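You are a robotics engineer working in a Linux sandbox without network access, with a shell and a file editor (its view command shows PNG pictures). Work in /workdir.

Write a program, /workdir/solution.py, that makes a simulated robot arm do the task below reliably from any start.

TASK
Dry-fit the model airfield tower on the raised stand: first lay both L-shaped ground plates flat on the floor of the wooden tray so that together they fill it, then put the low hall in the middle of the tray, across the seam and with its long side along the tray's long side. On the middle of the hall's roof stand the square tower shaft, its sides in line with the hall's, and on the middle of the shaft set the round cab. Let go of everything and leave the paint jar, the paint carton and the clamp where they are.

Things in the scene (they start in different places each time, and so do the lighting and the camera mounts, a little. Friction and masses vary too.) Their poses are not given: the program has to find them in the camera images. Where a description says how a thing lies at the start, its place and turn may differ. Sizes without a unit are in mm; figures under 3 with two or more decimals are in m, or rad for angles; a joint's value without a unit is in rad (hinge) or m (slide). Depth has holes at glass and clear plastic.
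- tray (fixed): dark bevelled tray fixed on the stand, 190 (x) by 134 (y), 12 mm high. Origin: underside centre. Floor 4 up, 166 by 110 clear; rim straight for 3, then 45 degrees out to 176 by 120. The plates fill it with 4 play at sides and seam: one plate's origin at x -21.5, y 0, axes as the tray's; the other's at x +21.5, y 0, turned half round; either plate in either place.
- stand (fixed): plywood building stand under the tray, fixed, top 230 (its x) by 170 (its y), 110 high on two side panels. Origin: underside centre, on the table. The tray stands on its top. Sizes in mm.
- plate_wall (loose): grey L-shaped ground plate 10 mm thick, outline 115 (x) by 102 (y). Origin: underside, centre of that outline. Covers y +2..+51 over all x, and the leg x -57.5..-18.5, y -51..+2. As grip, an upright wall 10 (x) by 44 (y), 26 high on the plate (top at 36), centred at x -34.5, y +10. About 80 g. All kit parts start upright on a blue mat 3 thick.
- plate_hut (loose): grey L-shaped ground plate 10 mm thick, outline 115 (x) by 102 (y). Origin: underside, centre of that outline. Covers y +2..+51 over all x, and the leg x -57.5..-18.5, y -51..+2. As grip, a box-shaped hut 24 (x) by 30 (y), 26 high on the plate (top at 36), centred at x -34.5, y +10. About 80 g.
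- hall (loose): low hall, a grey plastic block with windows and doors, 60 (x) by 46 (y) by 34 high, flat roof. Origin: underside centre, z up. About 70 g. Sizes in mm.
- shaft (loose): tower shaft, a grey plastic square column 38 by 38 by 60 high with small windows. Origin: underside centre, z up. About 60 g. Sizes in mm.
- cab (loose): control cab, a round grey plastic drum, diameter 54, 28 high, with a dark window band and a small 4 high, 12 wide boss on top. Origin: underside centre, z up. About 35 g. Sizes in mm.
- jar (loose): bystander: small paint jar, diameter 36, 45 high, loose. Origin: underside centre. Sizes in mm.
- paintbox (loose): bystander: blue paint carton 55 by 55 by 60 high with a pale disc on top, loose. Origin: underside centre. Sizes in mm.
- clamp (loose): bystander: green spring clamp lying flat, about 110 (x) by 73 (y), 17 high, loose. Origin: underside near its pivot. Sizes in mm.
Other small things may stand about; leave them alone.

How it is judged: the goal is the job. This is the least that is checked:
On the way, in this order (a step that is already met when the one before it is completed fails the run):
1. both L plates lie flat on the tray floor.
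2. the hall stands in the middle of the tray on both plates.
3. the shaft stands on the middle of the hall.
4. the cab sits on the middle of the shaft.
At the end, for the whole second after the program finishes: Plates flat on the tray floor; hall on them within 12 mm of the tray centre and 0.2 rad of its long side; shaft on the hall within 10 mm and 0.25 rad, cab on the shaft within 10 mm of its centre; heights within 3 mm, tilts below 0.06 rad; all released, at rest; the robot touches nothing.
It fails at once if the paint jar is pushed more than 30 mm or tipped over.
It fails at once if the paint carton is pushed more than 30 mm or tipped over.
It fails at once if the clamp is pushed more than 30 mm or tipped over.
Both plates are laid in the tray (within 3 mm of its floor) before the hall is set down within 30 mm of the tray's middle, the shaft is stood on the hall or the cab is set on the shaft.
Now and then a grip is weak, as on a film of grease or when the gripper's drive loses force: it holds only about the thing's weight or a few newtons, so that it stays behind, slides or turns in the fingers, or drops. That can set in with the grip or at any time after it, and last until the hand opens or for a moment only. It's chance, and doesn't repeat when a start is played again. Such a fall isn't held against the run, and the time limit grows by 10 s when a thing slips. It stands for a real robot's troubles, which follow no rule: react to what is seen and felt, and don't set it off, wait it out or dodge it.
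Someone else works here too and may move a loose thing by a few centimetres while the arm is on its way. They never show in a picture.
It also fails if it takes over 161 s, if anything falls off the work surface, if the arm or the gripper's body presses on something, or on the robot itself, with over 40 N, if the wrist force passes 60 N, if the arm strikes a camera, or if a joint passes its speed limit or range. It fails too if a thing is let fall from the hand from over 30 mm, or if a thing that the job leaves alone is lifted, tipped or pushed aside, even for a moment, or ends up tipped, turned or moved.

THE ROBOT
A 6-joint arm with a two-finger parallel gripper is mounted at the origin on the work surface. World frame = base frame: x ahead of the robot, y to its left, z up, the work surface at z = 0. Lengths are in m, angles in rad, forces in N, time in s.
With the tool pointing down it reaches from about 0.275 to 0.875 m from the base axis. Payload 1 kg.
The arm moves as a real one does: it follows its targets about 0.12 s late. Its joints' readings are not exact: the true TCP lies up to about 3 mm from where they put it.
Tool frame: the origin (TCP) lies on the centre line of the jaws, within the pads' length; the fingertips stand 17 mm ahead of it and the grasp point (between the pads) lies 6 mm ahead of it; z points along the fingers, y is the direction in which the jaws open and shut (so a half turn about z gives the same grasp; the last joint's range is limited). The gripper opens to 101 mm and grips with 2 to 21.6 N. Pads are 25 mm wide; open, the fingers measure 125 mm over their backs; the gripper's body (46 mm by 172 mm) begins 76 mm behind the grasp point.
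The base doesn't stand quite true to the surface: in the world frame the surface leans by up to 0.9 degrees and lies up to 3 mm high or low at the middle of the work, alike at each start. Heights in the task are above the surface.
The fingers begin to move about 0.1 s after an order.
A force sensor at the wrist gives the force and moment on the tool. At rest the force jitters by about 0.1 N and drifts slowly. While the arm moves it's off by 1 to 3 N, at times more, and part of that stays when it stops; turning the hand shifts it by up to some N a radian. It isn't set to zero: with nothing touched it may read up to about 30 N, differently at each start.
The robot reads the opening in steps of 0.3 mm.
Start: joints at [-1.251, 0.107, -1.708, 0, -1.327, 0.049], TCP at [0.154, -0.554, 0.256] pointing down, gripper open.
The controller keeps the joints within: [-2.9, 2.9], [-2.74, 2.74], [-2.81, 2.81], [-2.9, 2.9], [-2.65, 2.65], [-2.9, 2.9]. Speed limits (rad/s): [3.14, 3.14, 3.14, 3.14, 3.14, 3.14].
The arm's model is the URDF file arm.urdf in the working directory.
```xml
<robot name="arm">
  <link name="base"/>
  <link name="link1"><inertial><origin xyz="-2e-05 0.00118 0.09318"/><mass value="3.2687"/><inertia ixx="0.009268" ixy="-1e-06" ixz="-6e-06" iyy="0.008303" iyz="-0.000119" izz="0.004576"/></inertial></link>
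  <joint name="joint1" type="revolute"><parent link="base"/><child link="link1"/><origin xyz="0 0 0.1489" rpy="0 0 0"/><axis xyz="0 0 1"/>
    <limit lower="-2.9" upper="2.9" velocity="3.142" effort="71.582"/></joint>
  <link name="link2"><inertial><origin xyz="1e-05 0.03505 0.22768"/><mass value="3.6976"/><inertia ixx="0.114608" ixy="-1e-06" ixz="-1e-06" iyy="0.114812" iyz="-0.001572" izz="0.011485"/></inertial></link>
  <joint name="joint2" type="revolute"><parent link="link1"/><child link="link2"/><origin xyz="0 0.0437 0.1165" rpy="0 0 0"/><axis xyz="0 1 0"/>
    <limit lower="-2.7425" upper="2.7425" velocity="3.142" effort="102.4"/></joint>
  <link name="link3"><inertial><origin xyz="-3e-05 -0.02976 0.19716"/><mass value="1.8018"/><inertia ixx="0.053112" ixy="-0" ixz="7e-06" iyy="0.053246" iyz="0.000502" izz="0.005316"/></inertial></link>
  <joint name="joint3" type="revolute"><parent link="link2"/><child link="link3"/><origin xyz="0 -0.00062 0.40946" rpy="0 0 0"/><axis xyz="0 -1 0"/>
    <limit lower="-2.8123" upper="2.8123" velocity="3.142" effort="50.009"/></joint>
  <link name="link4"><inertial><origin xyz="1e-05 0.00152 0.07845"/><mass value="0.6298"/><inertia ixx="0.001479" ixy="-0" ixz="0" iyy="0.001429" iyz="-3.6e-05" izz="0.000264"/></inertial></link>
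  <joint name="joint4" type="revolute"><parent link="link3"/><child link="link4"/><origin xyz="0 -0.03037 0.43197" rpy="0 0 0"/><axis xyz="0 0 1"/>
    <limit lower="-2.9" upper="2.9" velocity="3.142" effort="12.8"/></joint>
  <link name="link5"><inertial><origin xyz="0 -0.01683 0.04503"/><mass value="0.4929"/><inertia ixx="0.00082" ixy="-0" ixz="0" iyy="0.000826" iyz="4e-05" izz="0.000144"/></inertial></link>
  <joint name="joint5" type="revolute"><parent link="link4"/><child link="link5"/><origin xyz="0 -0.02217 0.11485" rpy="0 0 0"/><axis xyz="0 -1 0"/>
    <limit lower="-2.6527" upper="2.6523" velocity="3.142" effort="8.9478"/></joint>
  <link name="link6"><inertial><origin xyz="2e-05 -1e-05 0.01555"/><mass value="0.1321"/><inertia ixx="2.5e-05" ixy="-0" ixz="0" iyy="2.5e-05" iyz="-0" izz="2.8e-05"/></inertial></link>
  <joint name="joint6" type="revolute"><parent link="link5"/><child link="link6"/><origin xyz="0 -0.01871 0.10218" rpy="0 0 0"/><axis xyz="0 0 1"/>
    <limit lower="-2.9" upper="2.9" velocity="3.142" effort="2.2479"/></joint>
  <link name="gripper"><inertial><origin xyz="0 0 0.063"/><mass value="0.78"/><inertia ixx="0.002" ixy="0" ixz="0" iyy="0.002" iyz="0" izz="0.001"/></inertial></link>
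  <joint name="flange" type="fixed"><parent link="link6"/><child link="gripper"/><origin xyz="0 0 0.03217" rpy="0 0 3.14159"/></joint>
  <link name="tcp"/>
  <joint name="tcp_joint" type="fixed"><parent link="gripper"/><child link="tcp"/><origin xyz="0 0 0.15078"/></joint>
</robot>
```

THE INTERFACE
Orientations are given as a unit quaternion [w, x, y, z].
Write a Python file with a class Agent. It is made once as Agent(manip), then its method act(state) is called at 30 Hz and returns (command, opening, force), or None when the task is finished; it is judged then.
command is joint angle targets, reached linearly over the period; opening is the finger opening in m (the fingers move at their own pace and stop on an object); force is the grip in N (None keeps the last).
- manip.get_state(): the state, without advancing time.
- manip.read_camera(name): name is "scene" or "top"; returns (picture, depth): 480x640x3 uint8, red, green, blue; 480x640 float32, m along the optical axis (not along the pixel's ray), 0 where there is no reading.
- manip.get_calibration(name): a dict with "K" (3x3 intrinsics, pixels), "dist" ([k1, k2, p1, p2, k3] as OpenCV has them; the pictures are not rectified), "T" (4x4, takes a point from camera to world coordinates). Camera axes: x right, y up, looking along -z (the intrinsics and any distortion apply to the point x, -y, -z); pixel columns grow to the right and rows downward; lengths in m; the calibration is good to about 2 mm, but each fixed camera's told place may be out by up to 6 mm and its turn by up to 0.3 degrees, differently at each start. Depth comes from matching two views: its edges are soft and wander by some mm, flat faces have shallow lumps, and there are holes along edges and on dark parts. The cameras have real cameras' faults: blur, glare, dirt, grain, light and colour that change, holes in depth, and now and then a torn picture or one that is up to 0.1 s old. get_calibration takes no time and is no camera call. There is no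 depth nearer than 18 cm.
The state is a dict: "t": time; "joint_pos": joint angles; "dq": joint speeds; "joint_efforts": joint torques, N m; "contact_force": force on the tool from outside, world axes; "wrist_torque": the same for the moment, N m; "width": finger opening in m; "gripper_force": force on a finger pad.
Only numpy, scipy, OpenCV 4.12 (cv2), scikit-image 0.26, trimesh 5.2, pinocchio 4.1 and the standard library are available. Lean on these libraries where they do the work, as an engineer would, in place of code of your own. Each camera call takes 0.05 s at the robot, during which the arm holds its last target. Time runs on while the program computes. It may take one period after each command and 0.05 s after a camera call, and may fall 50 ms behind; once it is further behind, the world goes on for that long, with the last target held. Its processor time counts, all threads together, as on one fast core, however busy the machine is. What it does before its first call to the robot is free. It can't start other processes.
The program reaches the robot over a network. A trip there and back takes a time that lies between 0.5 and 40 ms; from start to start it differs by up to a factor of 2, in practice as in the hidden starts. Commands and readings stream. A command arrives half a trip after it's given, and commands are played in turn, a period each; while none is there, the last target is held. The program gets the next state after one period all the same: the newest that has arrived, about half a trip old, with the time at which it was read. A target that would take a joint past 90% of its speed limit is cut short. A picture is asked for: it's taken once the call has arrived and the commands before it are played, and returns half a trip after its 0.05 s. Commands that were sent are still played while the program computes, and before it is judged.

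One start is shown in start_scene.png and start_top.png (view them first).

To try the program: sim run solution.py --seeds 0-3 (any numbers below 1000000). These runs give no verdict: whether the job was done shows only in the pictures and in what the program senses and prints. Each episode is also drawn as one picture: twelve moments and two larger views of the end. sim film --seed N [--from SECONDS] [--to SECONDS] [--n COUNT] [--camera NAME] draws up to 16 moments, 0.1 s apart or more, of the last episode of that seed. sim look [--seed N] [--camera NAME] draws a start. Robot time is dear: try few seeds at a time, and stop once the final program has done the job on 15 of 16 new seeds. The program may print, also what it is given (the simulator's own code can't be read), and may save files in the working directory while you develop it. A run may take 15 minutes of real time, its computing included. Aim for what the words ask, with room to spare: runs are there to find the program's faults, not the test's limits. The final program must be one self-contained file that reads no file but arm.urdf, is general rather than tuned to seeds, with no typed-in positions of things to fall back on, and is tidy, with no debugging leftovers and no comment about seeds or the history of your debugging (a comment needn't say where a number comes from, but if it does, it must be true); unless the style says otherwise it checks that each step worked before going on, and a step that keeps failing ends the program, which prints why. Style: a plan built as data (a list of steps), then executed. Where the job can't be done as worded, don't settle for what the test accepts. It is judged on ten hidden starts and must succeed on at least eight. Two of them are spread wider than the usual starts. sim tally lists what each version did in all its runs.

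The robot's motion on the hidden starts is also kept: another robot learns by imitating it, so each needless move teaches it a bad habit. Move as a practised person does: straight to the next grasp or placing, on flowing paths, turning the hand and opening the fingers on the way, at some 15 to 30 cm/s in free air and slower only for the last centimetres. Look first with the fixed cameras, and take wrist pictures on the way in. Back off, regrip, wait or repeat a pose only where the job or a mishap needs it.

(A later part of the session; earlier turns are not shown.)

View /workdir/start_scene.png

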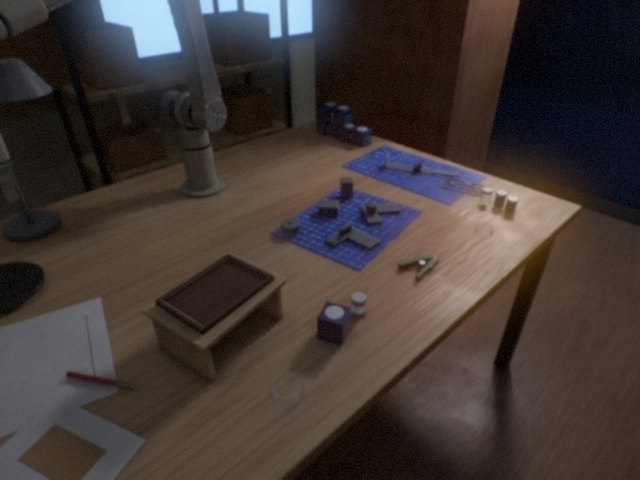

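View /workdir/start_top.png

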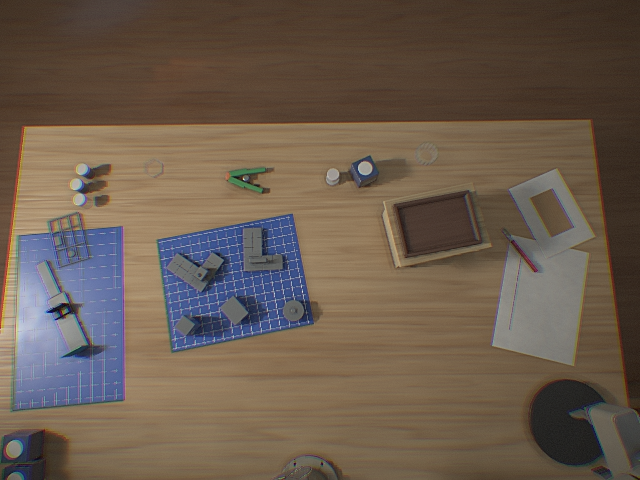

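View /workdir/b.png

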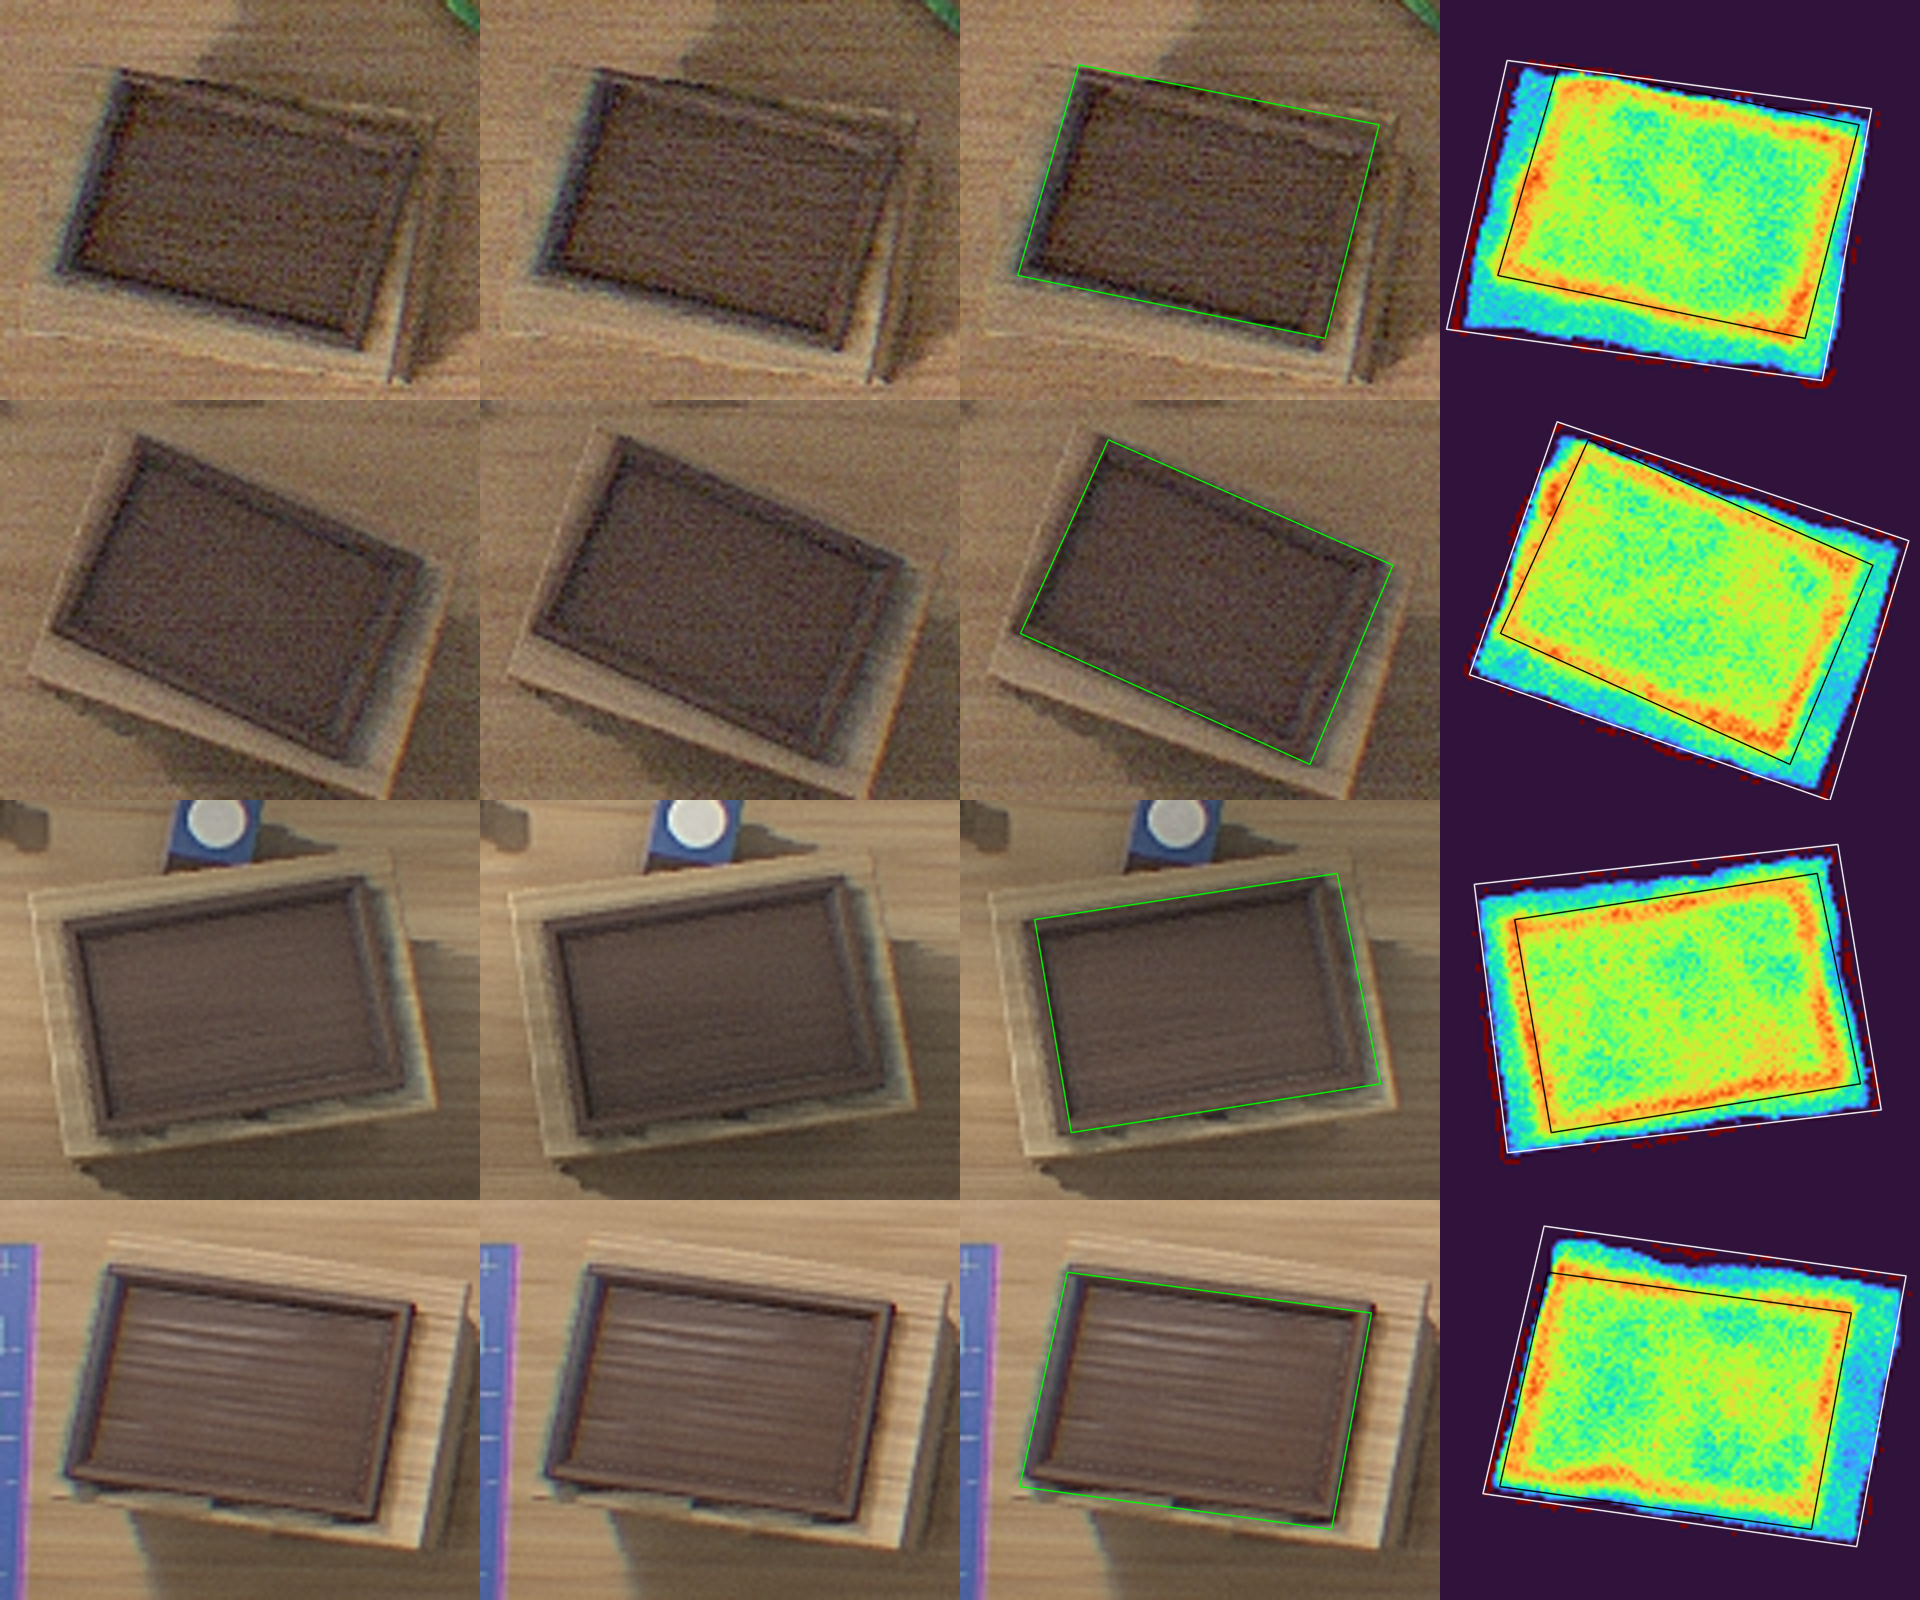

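```bash
cd /workdir; cat > p4.py <<'E'


# ---------------------------------------------------------------- motion

# The hand's frame: origin at the grasp point, z from the fingertips to the wrist, jaws along y.
# A hand place is the vector (x, y, z, yaw, lean), the lean being about the jaws' axis.
HAND_TO_TCP = pose(z=6 * MM, roll=np.pi)
TIP = 11 * MM
WRIST_RANGE = 2.75
TRAVEL_SPEED, RISE_SPEED, TURN_SPEED = 0.28, 0.22, 1.5
LAG = 0.12


class Stroke:
    """A displacement with smooth speed ramps. Strokes that overlap in time add up to a flowing path."""

    def __init__(self, delta, speed, ramp=0.4, start=0.0):
        self.delta, self.start = np.array(delta, float), start
        span = max(np.linalg.norm(self.delta[:3]) / speed, abs(self.delta[3:]).max() / TURN_SPEED, 1e-3)
        self.ramp = max(min(ramp, np.sqrt(span * ramp)), 0.15)
        self.span = max(span, self.ramp)

    @property
    def end(self):
        return self.start + self.span + self.ramp

    def at(self, t):
        def run_up(t):
            u = np.clip(t / self.ramp, 0, 1)
            return self.ramp * (u - np.sin(np.pi * u) / np.pi) / 2 + np.maximum(t - self.ramp, 0)

        t = np.asarray(t) - self.start
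        return np.multiply.outer((run_up(t) - run_up(t - self.span)) / self.span, self.delta)


def vertical(dz):
    return [0, 0, dz, 0, 0]


def arch(start, goal, clear_height):
    """Strokes up, across and down, overlapped as far as `clear_height(xy)` lets them."""
    delta = goal - start
    line = start[:2] + np.linspace(0, 1, 30)[:, None] * delta[:2]
    top = max(start[2], goal[2], clear_height(line).max() + 0.008)
    up = Stroke(vertical(top - start[2]), RISE_SPEED)
    across = Stroke(delta * [1, 1, 0, 1, 1], TRAVEL_SPEED, 0.5)
    down = Stroke(vertical(goal[2] - top), RISE_SPEED)
    t = np.arange(0, across.end, DT)
    moved = across.at(t)
    left, to_go = (np.linalg.norm(d * [1, 1, 0, 0.07, 0.07], axis=1) for d in (moved, across.delta - moved))
    needed = np.where(np.minimum(left, to_go) > 2 * MM, clear_height(start[:2] + moved[:, :2]), -np.inf)
    while across.start < up.end and (start[2] + up.at(t + across.start)[:, 2] < needed).any():
        across.start += DT
    t += across.start
    down.start = max(across.end - down.end, up.end - up.ramp, 0)
    while down.start < across.end and (top + down.at(t)[:, 2] < needed).any():
        down.start += DT
    return [up, across, down]


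class Arm:
    """Streams hand places as joint targets. Its moves are generators that yield one command a period."""

    def __init__(self):
        self.model = pin.buildModelFromUrdf("arm.urdf")
        self.data = self.model.createData()
        self.tcp = self.model.getFrameId("tcp")

    def start(self, state):
        self.state = state
        self.q = np.array(state["joint_pos"])
        self.opening, self.force = state["width"], 20.0
        T = self.measured()
        self.place = np.array([*T[:3, 3], yaw_of(T), 0])

    def measured(self):
        pin.framesForwardKinematics(self.model, self.data, np.array(self.state["joint_pos"]))
        return SURFACE_FROM_BASE @ self.data.oMf[self.tcp].homogeneous @ np.linalg.inv(HAND_TO_TCP)

    def solve(self, place, q):
        goal = pin.SE3(BASE_FROM_SURFACE @ pose(*place) @ HAND_TO_TCP)
        for _ in range(20):
            J = pin.computeFrameJacobian(self.model, self.data, q, self.tcp)
            pin.framesForwardKinematics(self.model, self.data, q)
            error = pin.log6(self.data.oMf[self.tcp].actInv(goal)).vector
            if np.linalg.norm(error) < 1e-5:
                break
            step = J.T @ np.linalg.solve(J @ J.T + 1e-5 * np.eye(6), error)
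            q = q + step / max(1, abs(step).max() / 0.4)
        return q

    def command(self):
        self.q = self.solve(self.place, self.q)
        return self.q, self.opening, self.force

    def follow(self, strokes, stop=None):
        origin = self.place
        for t in np.arange(DT, max(s.end for s in strokes) + DT, DT):
            self.place = origin + sum(s.at(t) for s in strokes)
            yield self.command()
            if stop and stop():
                return True
        return False

    def hold(self, seconds):
        for _ in range(round(seconds / DT)):
            yield self.command()
E
cat > x1.py <<'E'
import pickle
KIT=['plate_wall','plate_hut','hall','shaft','cab']
class Agent:
    def __init__(s,m):
        s.TP={n:Template(SHAPES[n],PERIOD[n]) for n in KIT}
        s.arm=Arm();s.m=m;s.log=[];s.pics=[];s.g=s.run();s.tag=''
    def act(s,st):
        s.arm.state=st
        c=next(s.g,None)
        if c is None:
            n='%06d'%(abs(s.cal['top']['T'][0,3])*1e6);print('ID',n)
            pickle.dump((s.cal,s.log,s.pics,s.W),open(f'data/x{n}.pkl','wb'))
        else: s.log.append((st,c,s.arm.place.copy(),s.tag))
        return c
    def snap(s,tag):
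        s.pics.append((tag,s.arm.state,{c:s.m.read_camera(c) for c in('top','scene')}))
    def run(s):
        m=s.m;A=s.arm;A.start(A.state)
        s.cal={c:m.get_calibration(c) for c in('top','scene')}
        cam=Camera(s.cal['top']);V=View(cam,[m.read_camera('top') for _ in range(3)]);cam.level(V.depth)
        s.snap('start')
        hm=HeightMap([V],(.2,-.6),(.9,.6),.16)
        S=find_stand(hm)
        T,_=fit_edges(V,'tray',S@pose(z=.11),.026,.15,-1)
        T=fit_depth([V],SHAPES['tray'],T,[(SHAPES['stand'],S)],rounds=8)[0]
        T,_=fit_edges(V,'tray',T,.003,.025,-1)
        W=s.W={'stand':S,'tray':T}
        def ref(n,P):
            P=fit_depth([V],SHAPES[n],P,[])[0]
            return fit_edges(V,n,P,.004,{'cab':0,'hall':.15,'shaft':.25}.get(n,.06))[0]
        for n in KIT[2:]: W[n]=ref(n,hm.search(s.TP[n],MAT)[0][0])
        P=[ref('plate_hut',p) for p,_ in hm.search(s.TP['plate_hut'],MAT,2)]
        c=lambda n,p:abs(DepthPatch(V,SHAPES[n],p,[]).residual(p)).mean()
        if c('plate_wall',P[0])+c('plate_hut',P[1])>c('plate_wall',P[1])+c('plate_hut',P[0]):P=P[::-1]
        W['plate_wall'],W['plate_hut']=P
        G={'plate_wall':(pose(-.0345,.01,.026,np.pi/2),.01),'plate_hut':(pose(-.0345,.01,.026,np.pi/2),.024),'hall':(pose(z=.02),.046),'shaft':(pose(z=.044),.038),'cab':(pose(z=.016),.054)}
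        GO={'plate_wall':T@pose(-.023,.0015,.004),'plate_hut':T@pose(.023,-.0015,.004,np.pi),'hall':T@pose(z=.014),'shaft':T@pose(z=.048),'cab':T@pose(z=.108)}
        top=.15
        for n in KIT:
            g,w=G[n];H=W[n]@g;K=GO[n]@g
            dy=wrap(yaw_of(K)-yaw_of(H),PERIOD[n]) if PERIOD[n] else 0
            ys=[yaw_of(H)+k*np.pi for k in range(-2,3)]
            ys=[y for y in ys if abs(np.arctan2(H[1,3],H[0,3])-y)<2.7 and abs(np.arctan2(K[1,3],K[0,3])-y-dy)<2.7]
            y=min(ys,key=lambda y:abs(y-A.place[3]))
            def clr(hang,rad):
                return lambda xy:np.where(np.linalg.norm(np.maximum(abs((xy-S[:2,3])@S[:2,:2])-(.115,.085),0),axis=1)<rad,top,.065)+hang+.01
            A.opening=w+.036;s.tag='go'
            yield from A.follow(arch(A.place,np.r_[H[:2,3],.16,y,0],clr(TIP,.1)));yield from A.hold(.1)
            s.snap(n+'_high')
            yield from A.follow([Stroke(vertical(-.07),.2)]);yield from A.hold(.1)
            s.snap(n+'_hover');s.tag='down'
            yield from A.follow([Stroke(vertical(H[2,3]-A.place[2]),.12)]);yield from A.hold(.1)
            s.snap(n+'_at')
            A.opening=0;s.tag='close'
            yield from A.hold(1.0)
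            s.snap(n+'_closed');s.tag='carry'
            yield from A.follow(arch(A.place,np.r_[K[:2,3],K[2,3]+.025,y+dy,0],clr(g[2,3],.11)));yield from A.hold(.3)
            s.snap(n+'_held');s.tag='lower'
            yield from A.follow([Stroke(vertical(-.019),.08)]);yield from A.hold(.2)
            f0=A.state['contact_force'][2];s.tag='touch'
            yield from A.follow([Stroke(vertical(-.014),.012,.15)],lambda:A.state['contact_force'][2]-f0>4)
            yield from A.hold(.3)
            print(n,'touch dz',(A.measured()[2,3]-K[2,3])*1e3,'f',A.state['contact_force'][2]-f0,'w',A.state['width'])
            A.opening=w+.02;s.tag='open'
            yield from A.hold(.6)
            top=max(top,GO[n][2,3]+corners_of(SHAPES[n])[:,2].max())
        yield from A.follow([Stroke(vertical(.06),.2)])
        s.snap('end')
E
cat p1.py p2.py p3.py p4.py x1.py > exp.py; time sim run exp.py --seeds 0,3; ls pics
```

```text
seed 0: stopped at 59.52 s: the program stopped with an error, or used up its computing time (59.52 s, 0.14 s of it while the program computed)
  peaks (forces smoothed over 0.04 s; joint_speed as a share of its limit): {'wrist_N': 8.31, 'joint_speed': 0.44}
  printed:
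    Traceback (most recent call last):
      File "/workdir/exp.py", line 503, in act
        pickle.dump((s.cal,s.log,s.pics,s.W),open(f'data/x{n}.pkl','wb'))
        ~~~~~~~~~~~^^^^^^^^^^^^^^^^^^^^^^^^^^^^^^^^^^^^^^^^^^^^^^^^^^^^^^
    OSError: [Errno 27] File too large
    plate_wall touch dz 4.883639312980915 f 7.204271051881521 w 0.009930000000000001
    plate_hut touch dz -0.10208875014217078 f 3.478646070285871 w 0.023832000000000002
    hall touch dz -0.3430600828695507 f 7.001531754824575 w 0.046009
    shaft touch dz -8.08791924490776 f 0.11296463205486518 w 0.000331
    cab touch dz -8.077850615848398 f 0.009207679675743208 w 0.053622
    ID 359860
seed 3: stopped at 60.03 s: the program stopped with an error, or used up its computing time (60.03 s, 0.15 s of it while the program computed)
  peaks (forces smoothed over 0.04 s; joint_speed as a share of its limit): {'wrist_N': 6.44, 'joint_speed': 0.54}
  printed:
    Traceback (most recent call last):
      File "/workdir/exp.py", line 503, in act
        pickle.dump((s.cal,s.log,s.pics,s.W),open(f'data/x{n}.pkl','wb'))
        ~~~~~~~~~~~^^^^^^^^^^^^^^^^^^^^^^^^^^^^^^^^^^^^^^^^^^^^^^^^^^^^^^
    OSError: [Errno 27] File too large
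    plate_wall touch dz 0.6359614959536852 f 6.92704250554592 w 0.009930000000000001
    plate_hut touch dz 0.8612141865614598 f 7.045559507778917 w 0.023832000000000002
    hall touch dz 0.8707859691453879 f 7.001409148889424 w 0.046009
    shaft touch dz 5.0996823910275655 f 6.83441187501584 w 0.038065
    cab touch dz 0.14671176314001722 f 6.635341474576277 w 0.053622
    ID 366979
seed 0 drawn, picture: /workdir/pics/film_18_0.png
seed 3 drawn, picture: /workdir/pics/film_18_3.png
2 run
film_18_0.png
film_18_3.png

real	1m55.137s
user	0m0.046s
sys	0m0.008s
```

View /workdir/pics/film_18_0.png

View /workdir/pics/film_18_3.png

```bash
cd /workdir; ls -la data/x*; df -h . | tail -1
```

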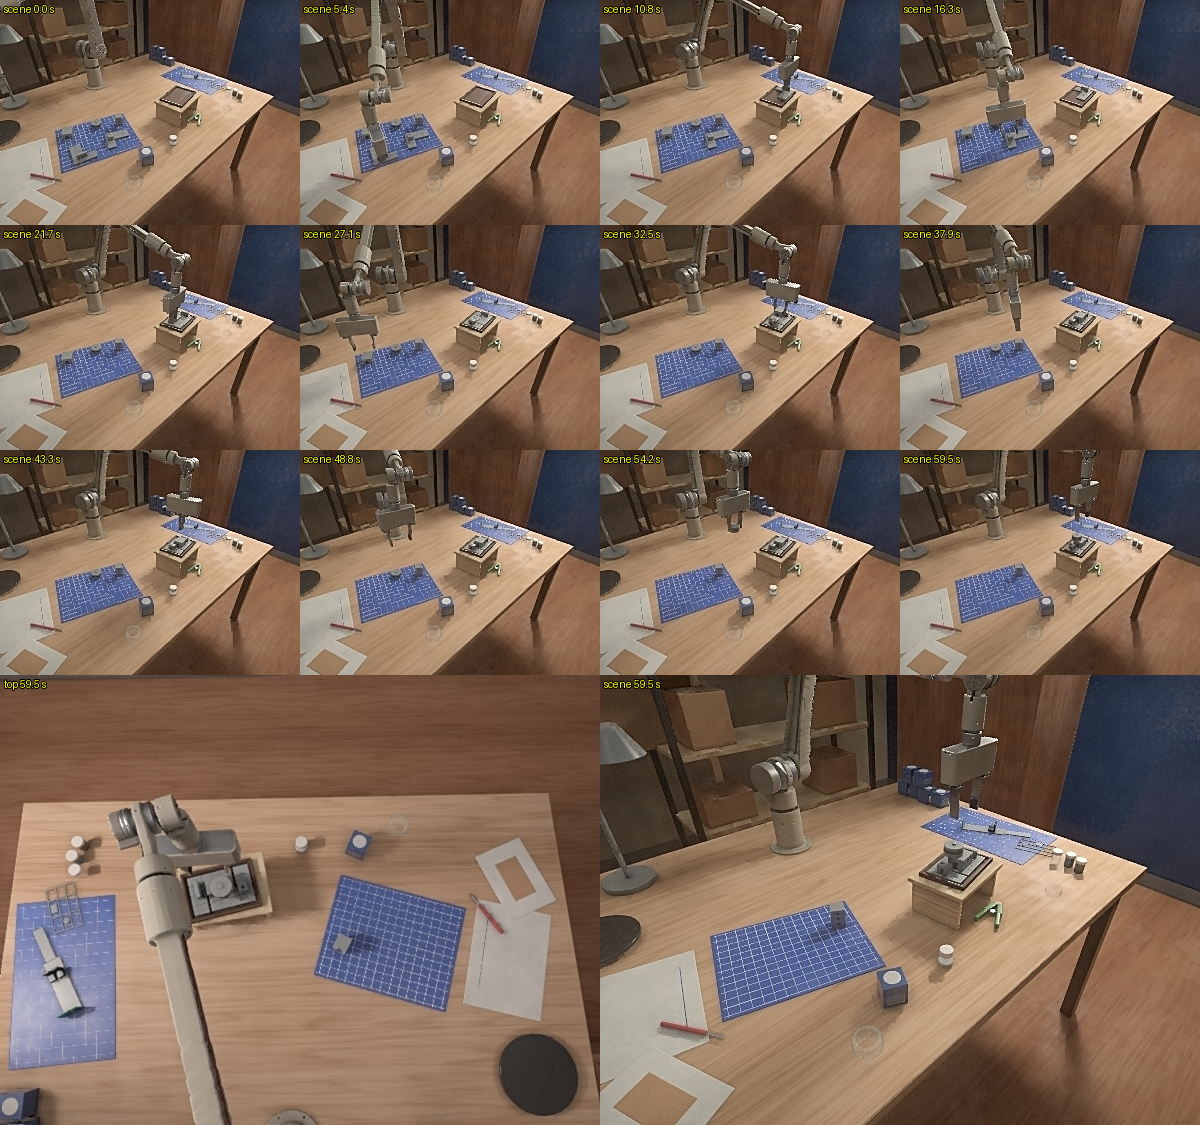

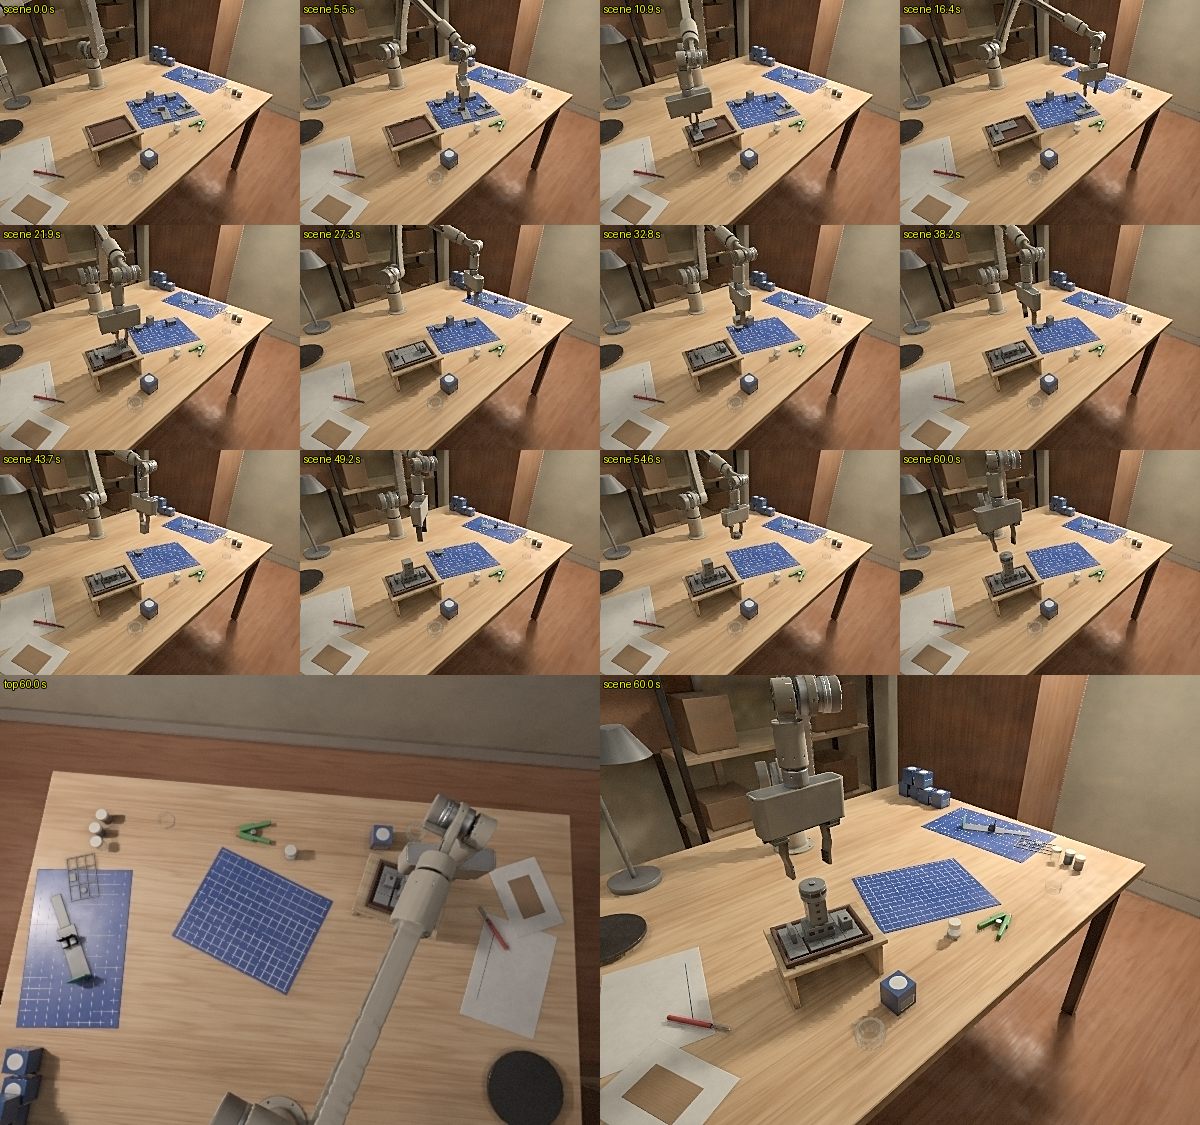

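```text
-rw-r--r-- 1 agent agent 67108864 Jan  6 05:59 data/x359860.pkl
-rw-r--r-- 1 agent agent 67108864 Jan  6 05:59 data/x366979.pkl
/dev/vda        252G  2.7G   79G   4% /
```

```bash
cd /workdir; cat > t4.py <<'E'
__name__='x';exec(open('t2.py').read()+open('p4.py').read())
import matplotlib
E
cat > t4.py <<'E'
__name__='x';exec(open('t2.py').read()+open('p4.py').read())
for seed,f in((0,'359860'),(3,'366979')):
    u=pickle._Unpickler(open(f'data/x{f}.pkl','rb'))
    try:u.load()
    except Exception as e: pass
    vals=list(u.memo.values())
    cal=vals[0];log=[v for v in vals if isinstance(v,list) and len(v)>500][0]
    pics=[v for v in vals if isinstance(v,tuple) and len(v)==3 and isinstance(v[0],str) and isinstance(v[2],dict) and 'top' in v[2]]
    pickle.dump((cal,log,pics),open(f'data/e{seed}.pkl','wb'))
    print([p[0] for p in pics])
    A=Arm();A.state=log[0][0]
    cam={c:Camera(cal[c]) for c in cal}
    ims=[]
    for tag,st,fr in pics[1:]:
        if tag.endswith('_at'):continue
        A.state=st;H=A.measured();r=[]
        for c in('top','scene'):
            p=H[:3,3].copy();p[2]=min(p[2],.03) if 'held' not in tag else p[2]
            o=np.clip(cam[c].project([p])[0].astype(int)-(60,60),0,(520,360))
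            im=fr[c][0][o[1]:o[1]+120,o[0]:o[0]+120,::-1]
            im=cv2.resize(cv2.convertScaleAbs(im,alpha=1 if c=='top' else 1.8),(240,240),interpolation=cv2.INTER_CUBIC)
            cv2.putText(im,tag,(2,12),0,.45,(0,255,255));r.append(im)
        ims.append(np.hstack(r))
    while len(ims)%4:ims.append(ims[0]*0)
    cv2.imwrite('a.png' if seed==0 else 'b.png',np.vstack([np.hstack(ims[i:i+4]) for i in range(0,len(ims),4)]))
    if seed==3:
      for i,(st,c,pl,tag) in enumerate(log[:400]):
        if i%8==0 or tag in('touch','close') and i%2==0:
            A.state=st;H=A.measured()
            print(round(st['t'],2),tag,(pl[:3]*1e3).round(),((H[:3,3]-pl[:3])*1e3).round(1),((st['joint_pos']-c[0])*1e3).round(1),st['contact_force'].round(1),round(st['width']*1e3,1),round(st['gripper_force'],1))
E
python t4.py
```

View /workdir/a.png

View /workdir/b.png

```text
['start', 'plate_wall_high', 'plate_wall_hover', 'plate_wall_at', 'plate_wall_closed', 'plate_wall_held', 'plate_hut_high', 'plate_hut_hover', 'plate_hut_at', 'plate_hut_closed', 'plate_hut_held', 'hall_high', 'hall_hover', 'hall_at', 'hall_closed']
['start', 'plate_wall_high', 'plate_wall_hover', 'plate_wall_at', 'plate_wall_closed', 'plate_wall_held', 'plate_hut_high', 'plate_hut_hover', 'plate_hut_at', 'plate_hut_closed', 'plate_hut_held', 'hall_high', 'hall_hover', 'hall_at', 'hall_closed']
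0.0 go [ 153. -554.  241.] [-0. -0.  0.] [ -4.7   8.    9.4   9.5 -12.4  -7. ] [ 3.  -0.   0.3] 100.6 0.0
0.7 go [ 164. -537.  241.] [ -9.7 -14.   -4. ] [-25.   33.4  28.4   1.1  -2.3 -41.5] [ 2.7 -0.6 -0.4] 84.1 0.0
0.97 go [ 201. -480.  241.] [-22.  -34.7  -0. ] [ -64.9   59.6   60.4    0.6   -0.7 -107.4] [ 2.5 -0.  -0.6] 48.7 0.0
1.23 go [ 241. -417.  241.] [-22.  -35.7   1.3] [ -76.7   50.    49.4    0.9    3.4 -122.8] [2.8 0.2 0.2] 46.0 0.0
1.5 go [ 281. -354.  241.] [-22.  -35.6   1.8] [ -86.9   36.2   35.3    0.7    5.1 -133.1] [ 2.6 -0.2 -0.9] 46.0 0.0
1.77 go [ 322. -291.  241.] [-22.1 -35.6   2.1] [ -94.7   19.1   20.2    0.3    4.1 -140.9] [ 3.2 -0.5  0.6] 46.0 0.0
2.03 go [ 362. -228.  241.] [-22.2 -35.6   2.2] [ -97.8   -0.4    4.4    0.     0.9 -144.1] [ 2.3 -0.1  0.2] 46.0 0.0
2.3 go [ 403. -166.  241.] [-23.2 -35.1   1.8] [ -95.1  -21.3  -13.5    0.    -3.6 -141.5] [ 3.9 -0.5 -0.2] 46.0 0.0
2.57 go [ 443. -103.  241.] [-23.5 -35.2   1.5] [-8.75e+01 -3.86e+01 -2.95e+01 -1.00e-01 -5.60e+00 -1.34e+02] [ 2.6 -0.5 -0.3] 46.0 0.0
2.83 go [483. -40. 241.] [-23.6 -35.3   1.2] [-7.700e+01 -5.190e+01 -4.400e+01 -1.000e-01 -5.400e+00 -1.236e+02] [ 3.4 -0.3  0.3] 46.0 0.0
3.1 go [524.  23. 233.] [-23.6 -35.4   8. ] [-6.580e+01 -6.600e+01 -4.870e+01 -1.000e-01 -1.560e+01 -1.124e+02] [ 1.9 -0.6 -0.2] 46.0 0.0
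3.37 go [561.  80. 185.] [-19.2 -30.3  32. ] [-47.8 -83.1 -27.2  -0.  -51.8 -88.6] [ 2.9 -0.8 -0.1] 46.0 0.0
3.63 go [573.  99. 160.] [-5.9 -5.2  6. ] [ -7.2 -17.6  -8.3   1.2 -14.6 -18.1] [ 3.8 -0.1 -1.2] 46.0 0.0
4.02 go [573.  99. 159.] [ 0.1 -0.   1.8] [-0.1 -2.1  1.2  0.1 -2.6  0. ] [ 3.1 -0.5 -0.3] 46.0 0.0
4.28 go [573.  99. 126.] [ 2.3  0.4 26.1] [  0.1 -26.8  21.1  -0.2 -41.4   0. ] [ 3.6 -0.4  0.9] 46.0 0.0
4.55 go [573.  99.  92.] [-1.2 -0.2 13.1] [  0.1 -16.2   7.6   0.1 -28.   -0. ] [ 3.2  0.  -0.5] 46.0 0.0
4.82 down [573.  99.  90.] [0.2 0.1 0.3] [ 0.1 -0.   0.6 -0.1 -0.5 -0. ] [ 3.2 -0.2 -0. ] 46.0 0.0
5.2 down [573.  99.  77.] [ 1.1  0.3 11.7] [  0.2 -14.7   6.6  -0.1 -18.   -0. ] [ 3.2 -0.6  0.1] 46.0 0.0
5.47 down [573.  99.  46.] [-0.1  0.1 17.5] [  0.2 -24.8   6.8   0.  -32.   -0. ] [ 3.  -0.3 -0.4] 46.0 0.0
5.73 down [573.  99.  29.] [-0.9 -0.2  5.1] [  0.   -7.9   1.1   0.1 -11.7  -0. ] [ 3.  -0.5 -0. ] 46.0 0.0
6.12 close [573.  99.  29.] [-0.  -0.   0.1] [-0.  -0.1  0.   0.  -0.2  0. ] [ 3.1 -0.6 -0.2] 46.0 0.0
6.18 close [573.  99.  29.] [0.3 0.1 0.2] [ 0.  -0.2  0.3 -0.   0.1 -0. ] [ 3.4 -0.5 -0. ] 46.0 0.0
6.25 close [573.  99.  29.] [0.4 0.1 0.4] [ 0.  -0.4  0.4 -0.1  0.2 -0. ] [ 3.2 -0.6  0.1] 42.0 0.0
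6.32 close [573.  99.  29.] [0.2 0.  0.2] [-0.  -0.1  0.2 -0.   0.1  0. ] [ 3.2 -0.4 -0.1] 33.8 0.0
6.38 close [573.  99.  29.] [0.1 0.  0.1] [-0.  -0.1  0.1  0.  -0.   0. ] [ 3.2 -0.5 -0.1] 24.8 0.0
6.45 close [573.  99.  29.] [0.4 0.1 0.4] [ 0.  -0.3  0.4 -0.1  0.2  0. ] [ 3.3 -0.5  0.1] 15.2 0.0
6.52 close [573.  99.  29.] [0.2 0.1 0.4] [ 0.1 -0.4  0.3  0.2 -0.3  0.1] [ 3.  -0.4  0.1] 9.9 20.0
6.58 close [573.  99.  29.] [0.2 0.1 0.4] [ 0.  -0.3  0.4  0.3 -0.5  0.1] [ 3.  -0.2  0.3] 9.9 20.0
6.65 close [573.  99.  29.] [0.2 0.1 0.4] [ 0.1 -0.3  0.4  0.2 -0.5  0.1] [ 3.1 -0.3  0.5] 9.9 20.0
6.72 close [573.  99.  29.] [0.2 0.1 0.4] [ 0.1 -0.4  0.4  0.2 -0.4  0.2] [ 3.  -0.3  0.4] 9.9 20.0
6.78 close [573.  99.  29.] [0.2 0.1 0.4] [ 0.  -0.4  0.4  0.3 -0.3  0.1] [ 3.2 -0.3  0.6] 9.9 20.0
6.85 close [573.  99.  29.] [0.2 0.1 0.4] [ 0.1 -0.4  0.3  0.2 -0.3  0.2] [ 3.1 -0.3  0.6] 9.9 20.0
6.92 close [573.  99.  29.] [0.2 0.1 0.4] [ 0.1 -0.4  0.3  0.2 -0.3  0.2] [ 3.3 -0.3  0.6] 9.9 20.0
6.98 close [573.  99.  29.] [0.2 0.1 0.4] [ 0.1 -0.4  0.3  0.2 -0.3  0.1] [ 3.2 -0.1  0.8] 9.9 20.0
7.05 close [573.  99.  29.] [0.2 0.1 0.4] [ 0.1 -0.4  0.4  0.2 -0.3  0.2] [ 3.2 -0.2  1. ] 9.9 20.0
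7.3 carry [573.  99.  32.] [ 0.2  0.1 -2.2] [ 0.1  3.5 -0.3  0.2  4.2  0.2] [ 3.2 -0.2  1.3] 9.9 20.0
7.57 carry [573.  99.  73.] [ -4.7  -1.  -33.3] [ -0.2  43.7 -17.3   0.5  49.9   0.1] [ 3.2 -0.6 -2.7] 9.9 20.0
7.83 carry [574.  84. 132.] [ -1.9  13.5 -33.6] [ 23.   40.6 -20.7   0.7  60.3  77.5] [ 3.3 -0.7 -1. ] 9.9 20.0
8.1 carry [578.  20. 184.] [ -3.9  40.9 -27.3] [ 70.2  23.7 -26.9   1.5  50.1 238.3] [ 3.3  0.1 -0.8] 9.9 20.0
8.37 carry [584. -54. 194.] [-2.9 42.6 -0.4] [ 72.8 -14.2 -17.1   0.5   6.5 255.8] [ 3.  -0.7  0.2] 9.9 20.0
8.63 carry [ 589. -129.  194.] [-4.3 42.7  0.3] [ 69.6 -27.3 -31.4   0.7   3.6 253.3] [ 3.   0.2 -1. ] 9.9 20.0
8.9 carry [ 594. -203.  194.] [-4.3 42.9 -0.1] [ 65.1 -37.5 -45.4   0.5   6.7 248.8] [ 3.3 -0.7 -1.7] 9.9 20.0
9.17 carry [ 600. -278.  194.] [-4.2 43.  -0.7] [ 59.4 -46.2 -59.4   0.4  11.  242.9] [ 3.5  0.3 -0.3] 9.9 20.0
9.43 carry [ 604. -330.  190.] [-3.2 23.9  2.5] [ 30.  -32.8 -38.2  -0.7   2.7 138.8] [ 1.9 -0.7 -0.8] 9.9 20.0
9.7 carry [ 604. -336.  165.] [-1.2  0.3 10.8] [  0.  -10.2   7.1  -0.6 -18.6   9.1] [ 2.3 -0.7 -1. ] 9.9 20.0
9.97 carry [ 604. -336.  165.] [-0.2 -0.2  0.2] [-0.2 -0.4 -0.2 -0.4 -0.2  0.2] [ 2.7 -0.5 -0.9] 9.9 20.0
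10.35 lower [ 604. -336.  163.] [-0.3 -0.   1.9] [-0.1 -1.7  1.4 -0.1 -3.6  0. ] [ 2.3 -0.2 -1.3] 9.9 20.0
10.62 lower [ 604. -336.  149.] [ 1.2 -0.7 10.4] [  0.1  -8.4   8.9  -0.2 -13.1  -0. ] [ 2.4 -0.6 -1.1] 9.9 20.0
10.88 lower [ 604. -336.  146.] [-0.4  0.4 -0.5] [ 0.2  0.5 -0.3  0.1 -1.  -0. ] [ 2.5  0.1 -1.3] 9.9 20.0
11.08 touch [ 604. -336.  146.] [-0.   0.2 -0.2] [ 0.2  0.2 -0.   0.  -0.3 -0. ] [ 2.6  0.3 -1.4] 9.9 20.0
11.15 touch [ 604. -336.  145.] [-0.1  0.2  0.3] [ 0.2 -0.2  0.3  0.  -1.3 -0. ] [ 2.6 -0.  -1.2] 9.9 20.0
11.22 touch [ 604. -336.  145.] [ 0.2 -0.1  1.6] [ 0.1 -1.2  1.4 -0.1 -2.2 -0. ] [ 2.4 -0.  -1. ] 9.9 20.0
11.28 touch [ 604. -336.  144.] [ 0.5 -0.1  2.4] [ 0.2 -2.   2.  -0.  -2.6 -0. ] [ 2.6 -0.  -1.1] 9.9 20.0
11.35 touch [ 604. -336.  143.] [ 0.4 -0.1  2.6] [ 0.2 -2.2  2.1 -0.  -2.9 -0. ] [ 2.5  0.2 -1. ] 9.9 20.0
11.42 touch [ 604. -336.  142.] [ 0.2 -0.1  2.3] [ 0.1 -2.1  1.8 -0.1 -3.  -0. ] [ 2.6 -0.1 -1.1] 9.9 20.0
11.48 touch [ 604. -336.  141.] [0.1 0.1 2. ] [ 0.2 -1.8  1.4  0.  -3.  -0. ] [ 2.2  0.  -1.3] 9.9 20.0
11.55 touch [ 604. -336.  141.] [0.1 0.2 1.9] [ 0.2 -1.7  1.3  0.  -3.  -0. ] [ 2.4  0.  -1.2] 9.9 20.0
11.62 touch [ 604. -336.  140.] [0.1 0.1 1.9] [ 0.2 -1.7  1.4 -0.  -2.9 -0. ] [ 2.5 -0.1 -1.1] 9.9 20.0
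11.68 touch [ 604. -336.  139.] [0.1 0.1 2. ] [ 0.2 -1.7  1.7  0.1 -3.4 -0.1] [ 2.4 -0.1 -0.2] 9.9 20.0
11.75 touch [ 604. -336.  138.] [0.3 0.  2.9] [ 0.2 -2.5  2.3  0.  -4.  -0.6] [ 2.2 -0.   0.1] 9.9 20.0
11.82 touch [ 604. -336.  137.] [ 0.4 -0.   3.6] [ 0.2 -2.9  3.1  0.2 -5.1 -0.8] [2.  0.3 1.3] 9.9 20.0
11.88 touch [ 604. -336.  137.] [ 0.5 -0.1  4.3] [ 0.3 -3.6  3.6 -0.  -5.9 -0.6] [1.9 0.5 3. ] 9.9 20.0
11.95 touch [ 604. -336.  137.] [ 0.8 -0.2  4.3] [ 0.3 -3.6  3.7 -0.1 -5.1 -0.7] [1.7 0.7 4. ] 9.9 20.0
12.02 touch [ 604. -336.  137.] [ 1.  -0.4  4.2] [ 0.4 -3.4  3.7 -0.4 -4.  -0.4] [1.5 0.8 5.2] 9.9 20.0
12.08 touch [ 604. -336.  137.] [ 1.2 -0.5  4.1] [ 0.4 -3.2  3.7 -0.6 -3.2 -0.3] [1.3 1.  5.8] 9.9 20.0
12.15 touch [ 604. -336.  137.] [ 1.2 -0.5  4.1] [ 0.4 -3.2  3.7 -0.6 -3.2 -0.3] [1.3 0.9 6.2] 9.9 20.0
12.22 open [ 604. -336.  137.] [ 1.2 -0.5  4.1] [ 0.4 -3.2  3.7 -0.5 -3.2 -0.3] [1.3 0.9 6.1] 9.9 20.0
12.48 open [ 604. -336.  137.] [ 0.2 -0.4 -1.9] [-0.4  1.6 -1.5 -0.1  4.4  0.1] [ 3.2 -0.  -0.2] 25.8 0.0
12.75 open [ 604. -336.  137.] [-0.  -0.2 -2.3] [-0.3  2.  -1.9  0.1  4.2  0.4] [ 2.8 -0.5 -0.2] 30.1 0.0
13.02 go [ 604. -336.  151.] [ -1.    0.5 -16.7] [ -0.2  14.4 -13.3   0.2  24.2   0.4] [ 2.9  0.1 -0.4] 37.7 0.0
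13.28 go [ 605. -325.  179.] [ -0.5 -10.8 -10.1] [-14.2  16.1   2.1  -0.6  17.7 -13.5] [ 2.4 -1.2  0.9] 59.6 0.0
13.55 go [ 612. -266.  179.] [ -4.3 -38.7   0.2] [-55.3  28.2  37.3  -0.7  -8.5 -55.8] [ 1.7 -1.1 -1.1] 59.9 0.0
13.82 go [ 620. -192.  179.] [ -4.2 -40.8   0.5] [-61.8  20.6  27.4   0.1  -6.5 -66.2] [ 2.8 -0.9 -0.1] 59.9 0.0
14.08 go [ 628. -118.  179.] [ -4.3 -40.6   0.7] [-63.6   9.2  13.1   0.1  -3.4 -68.4] [1.4 0.2 0.2] 59.9 0.0
```

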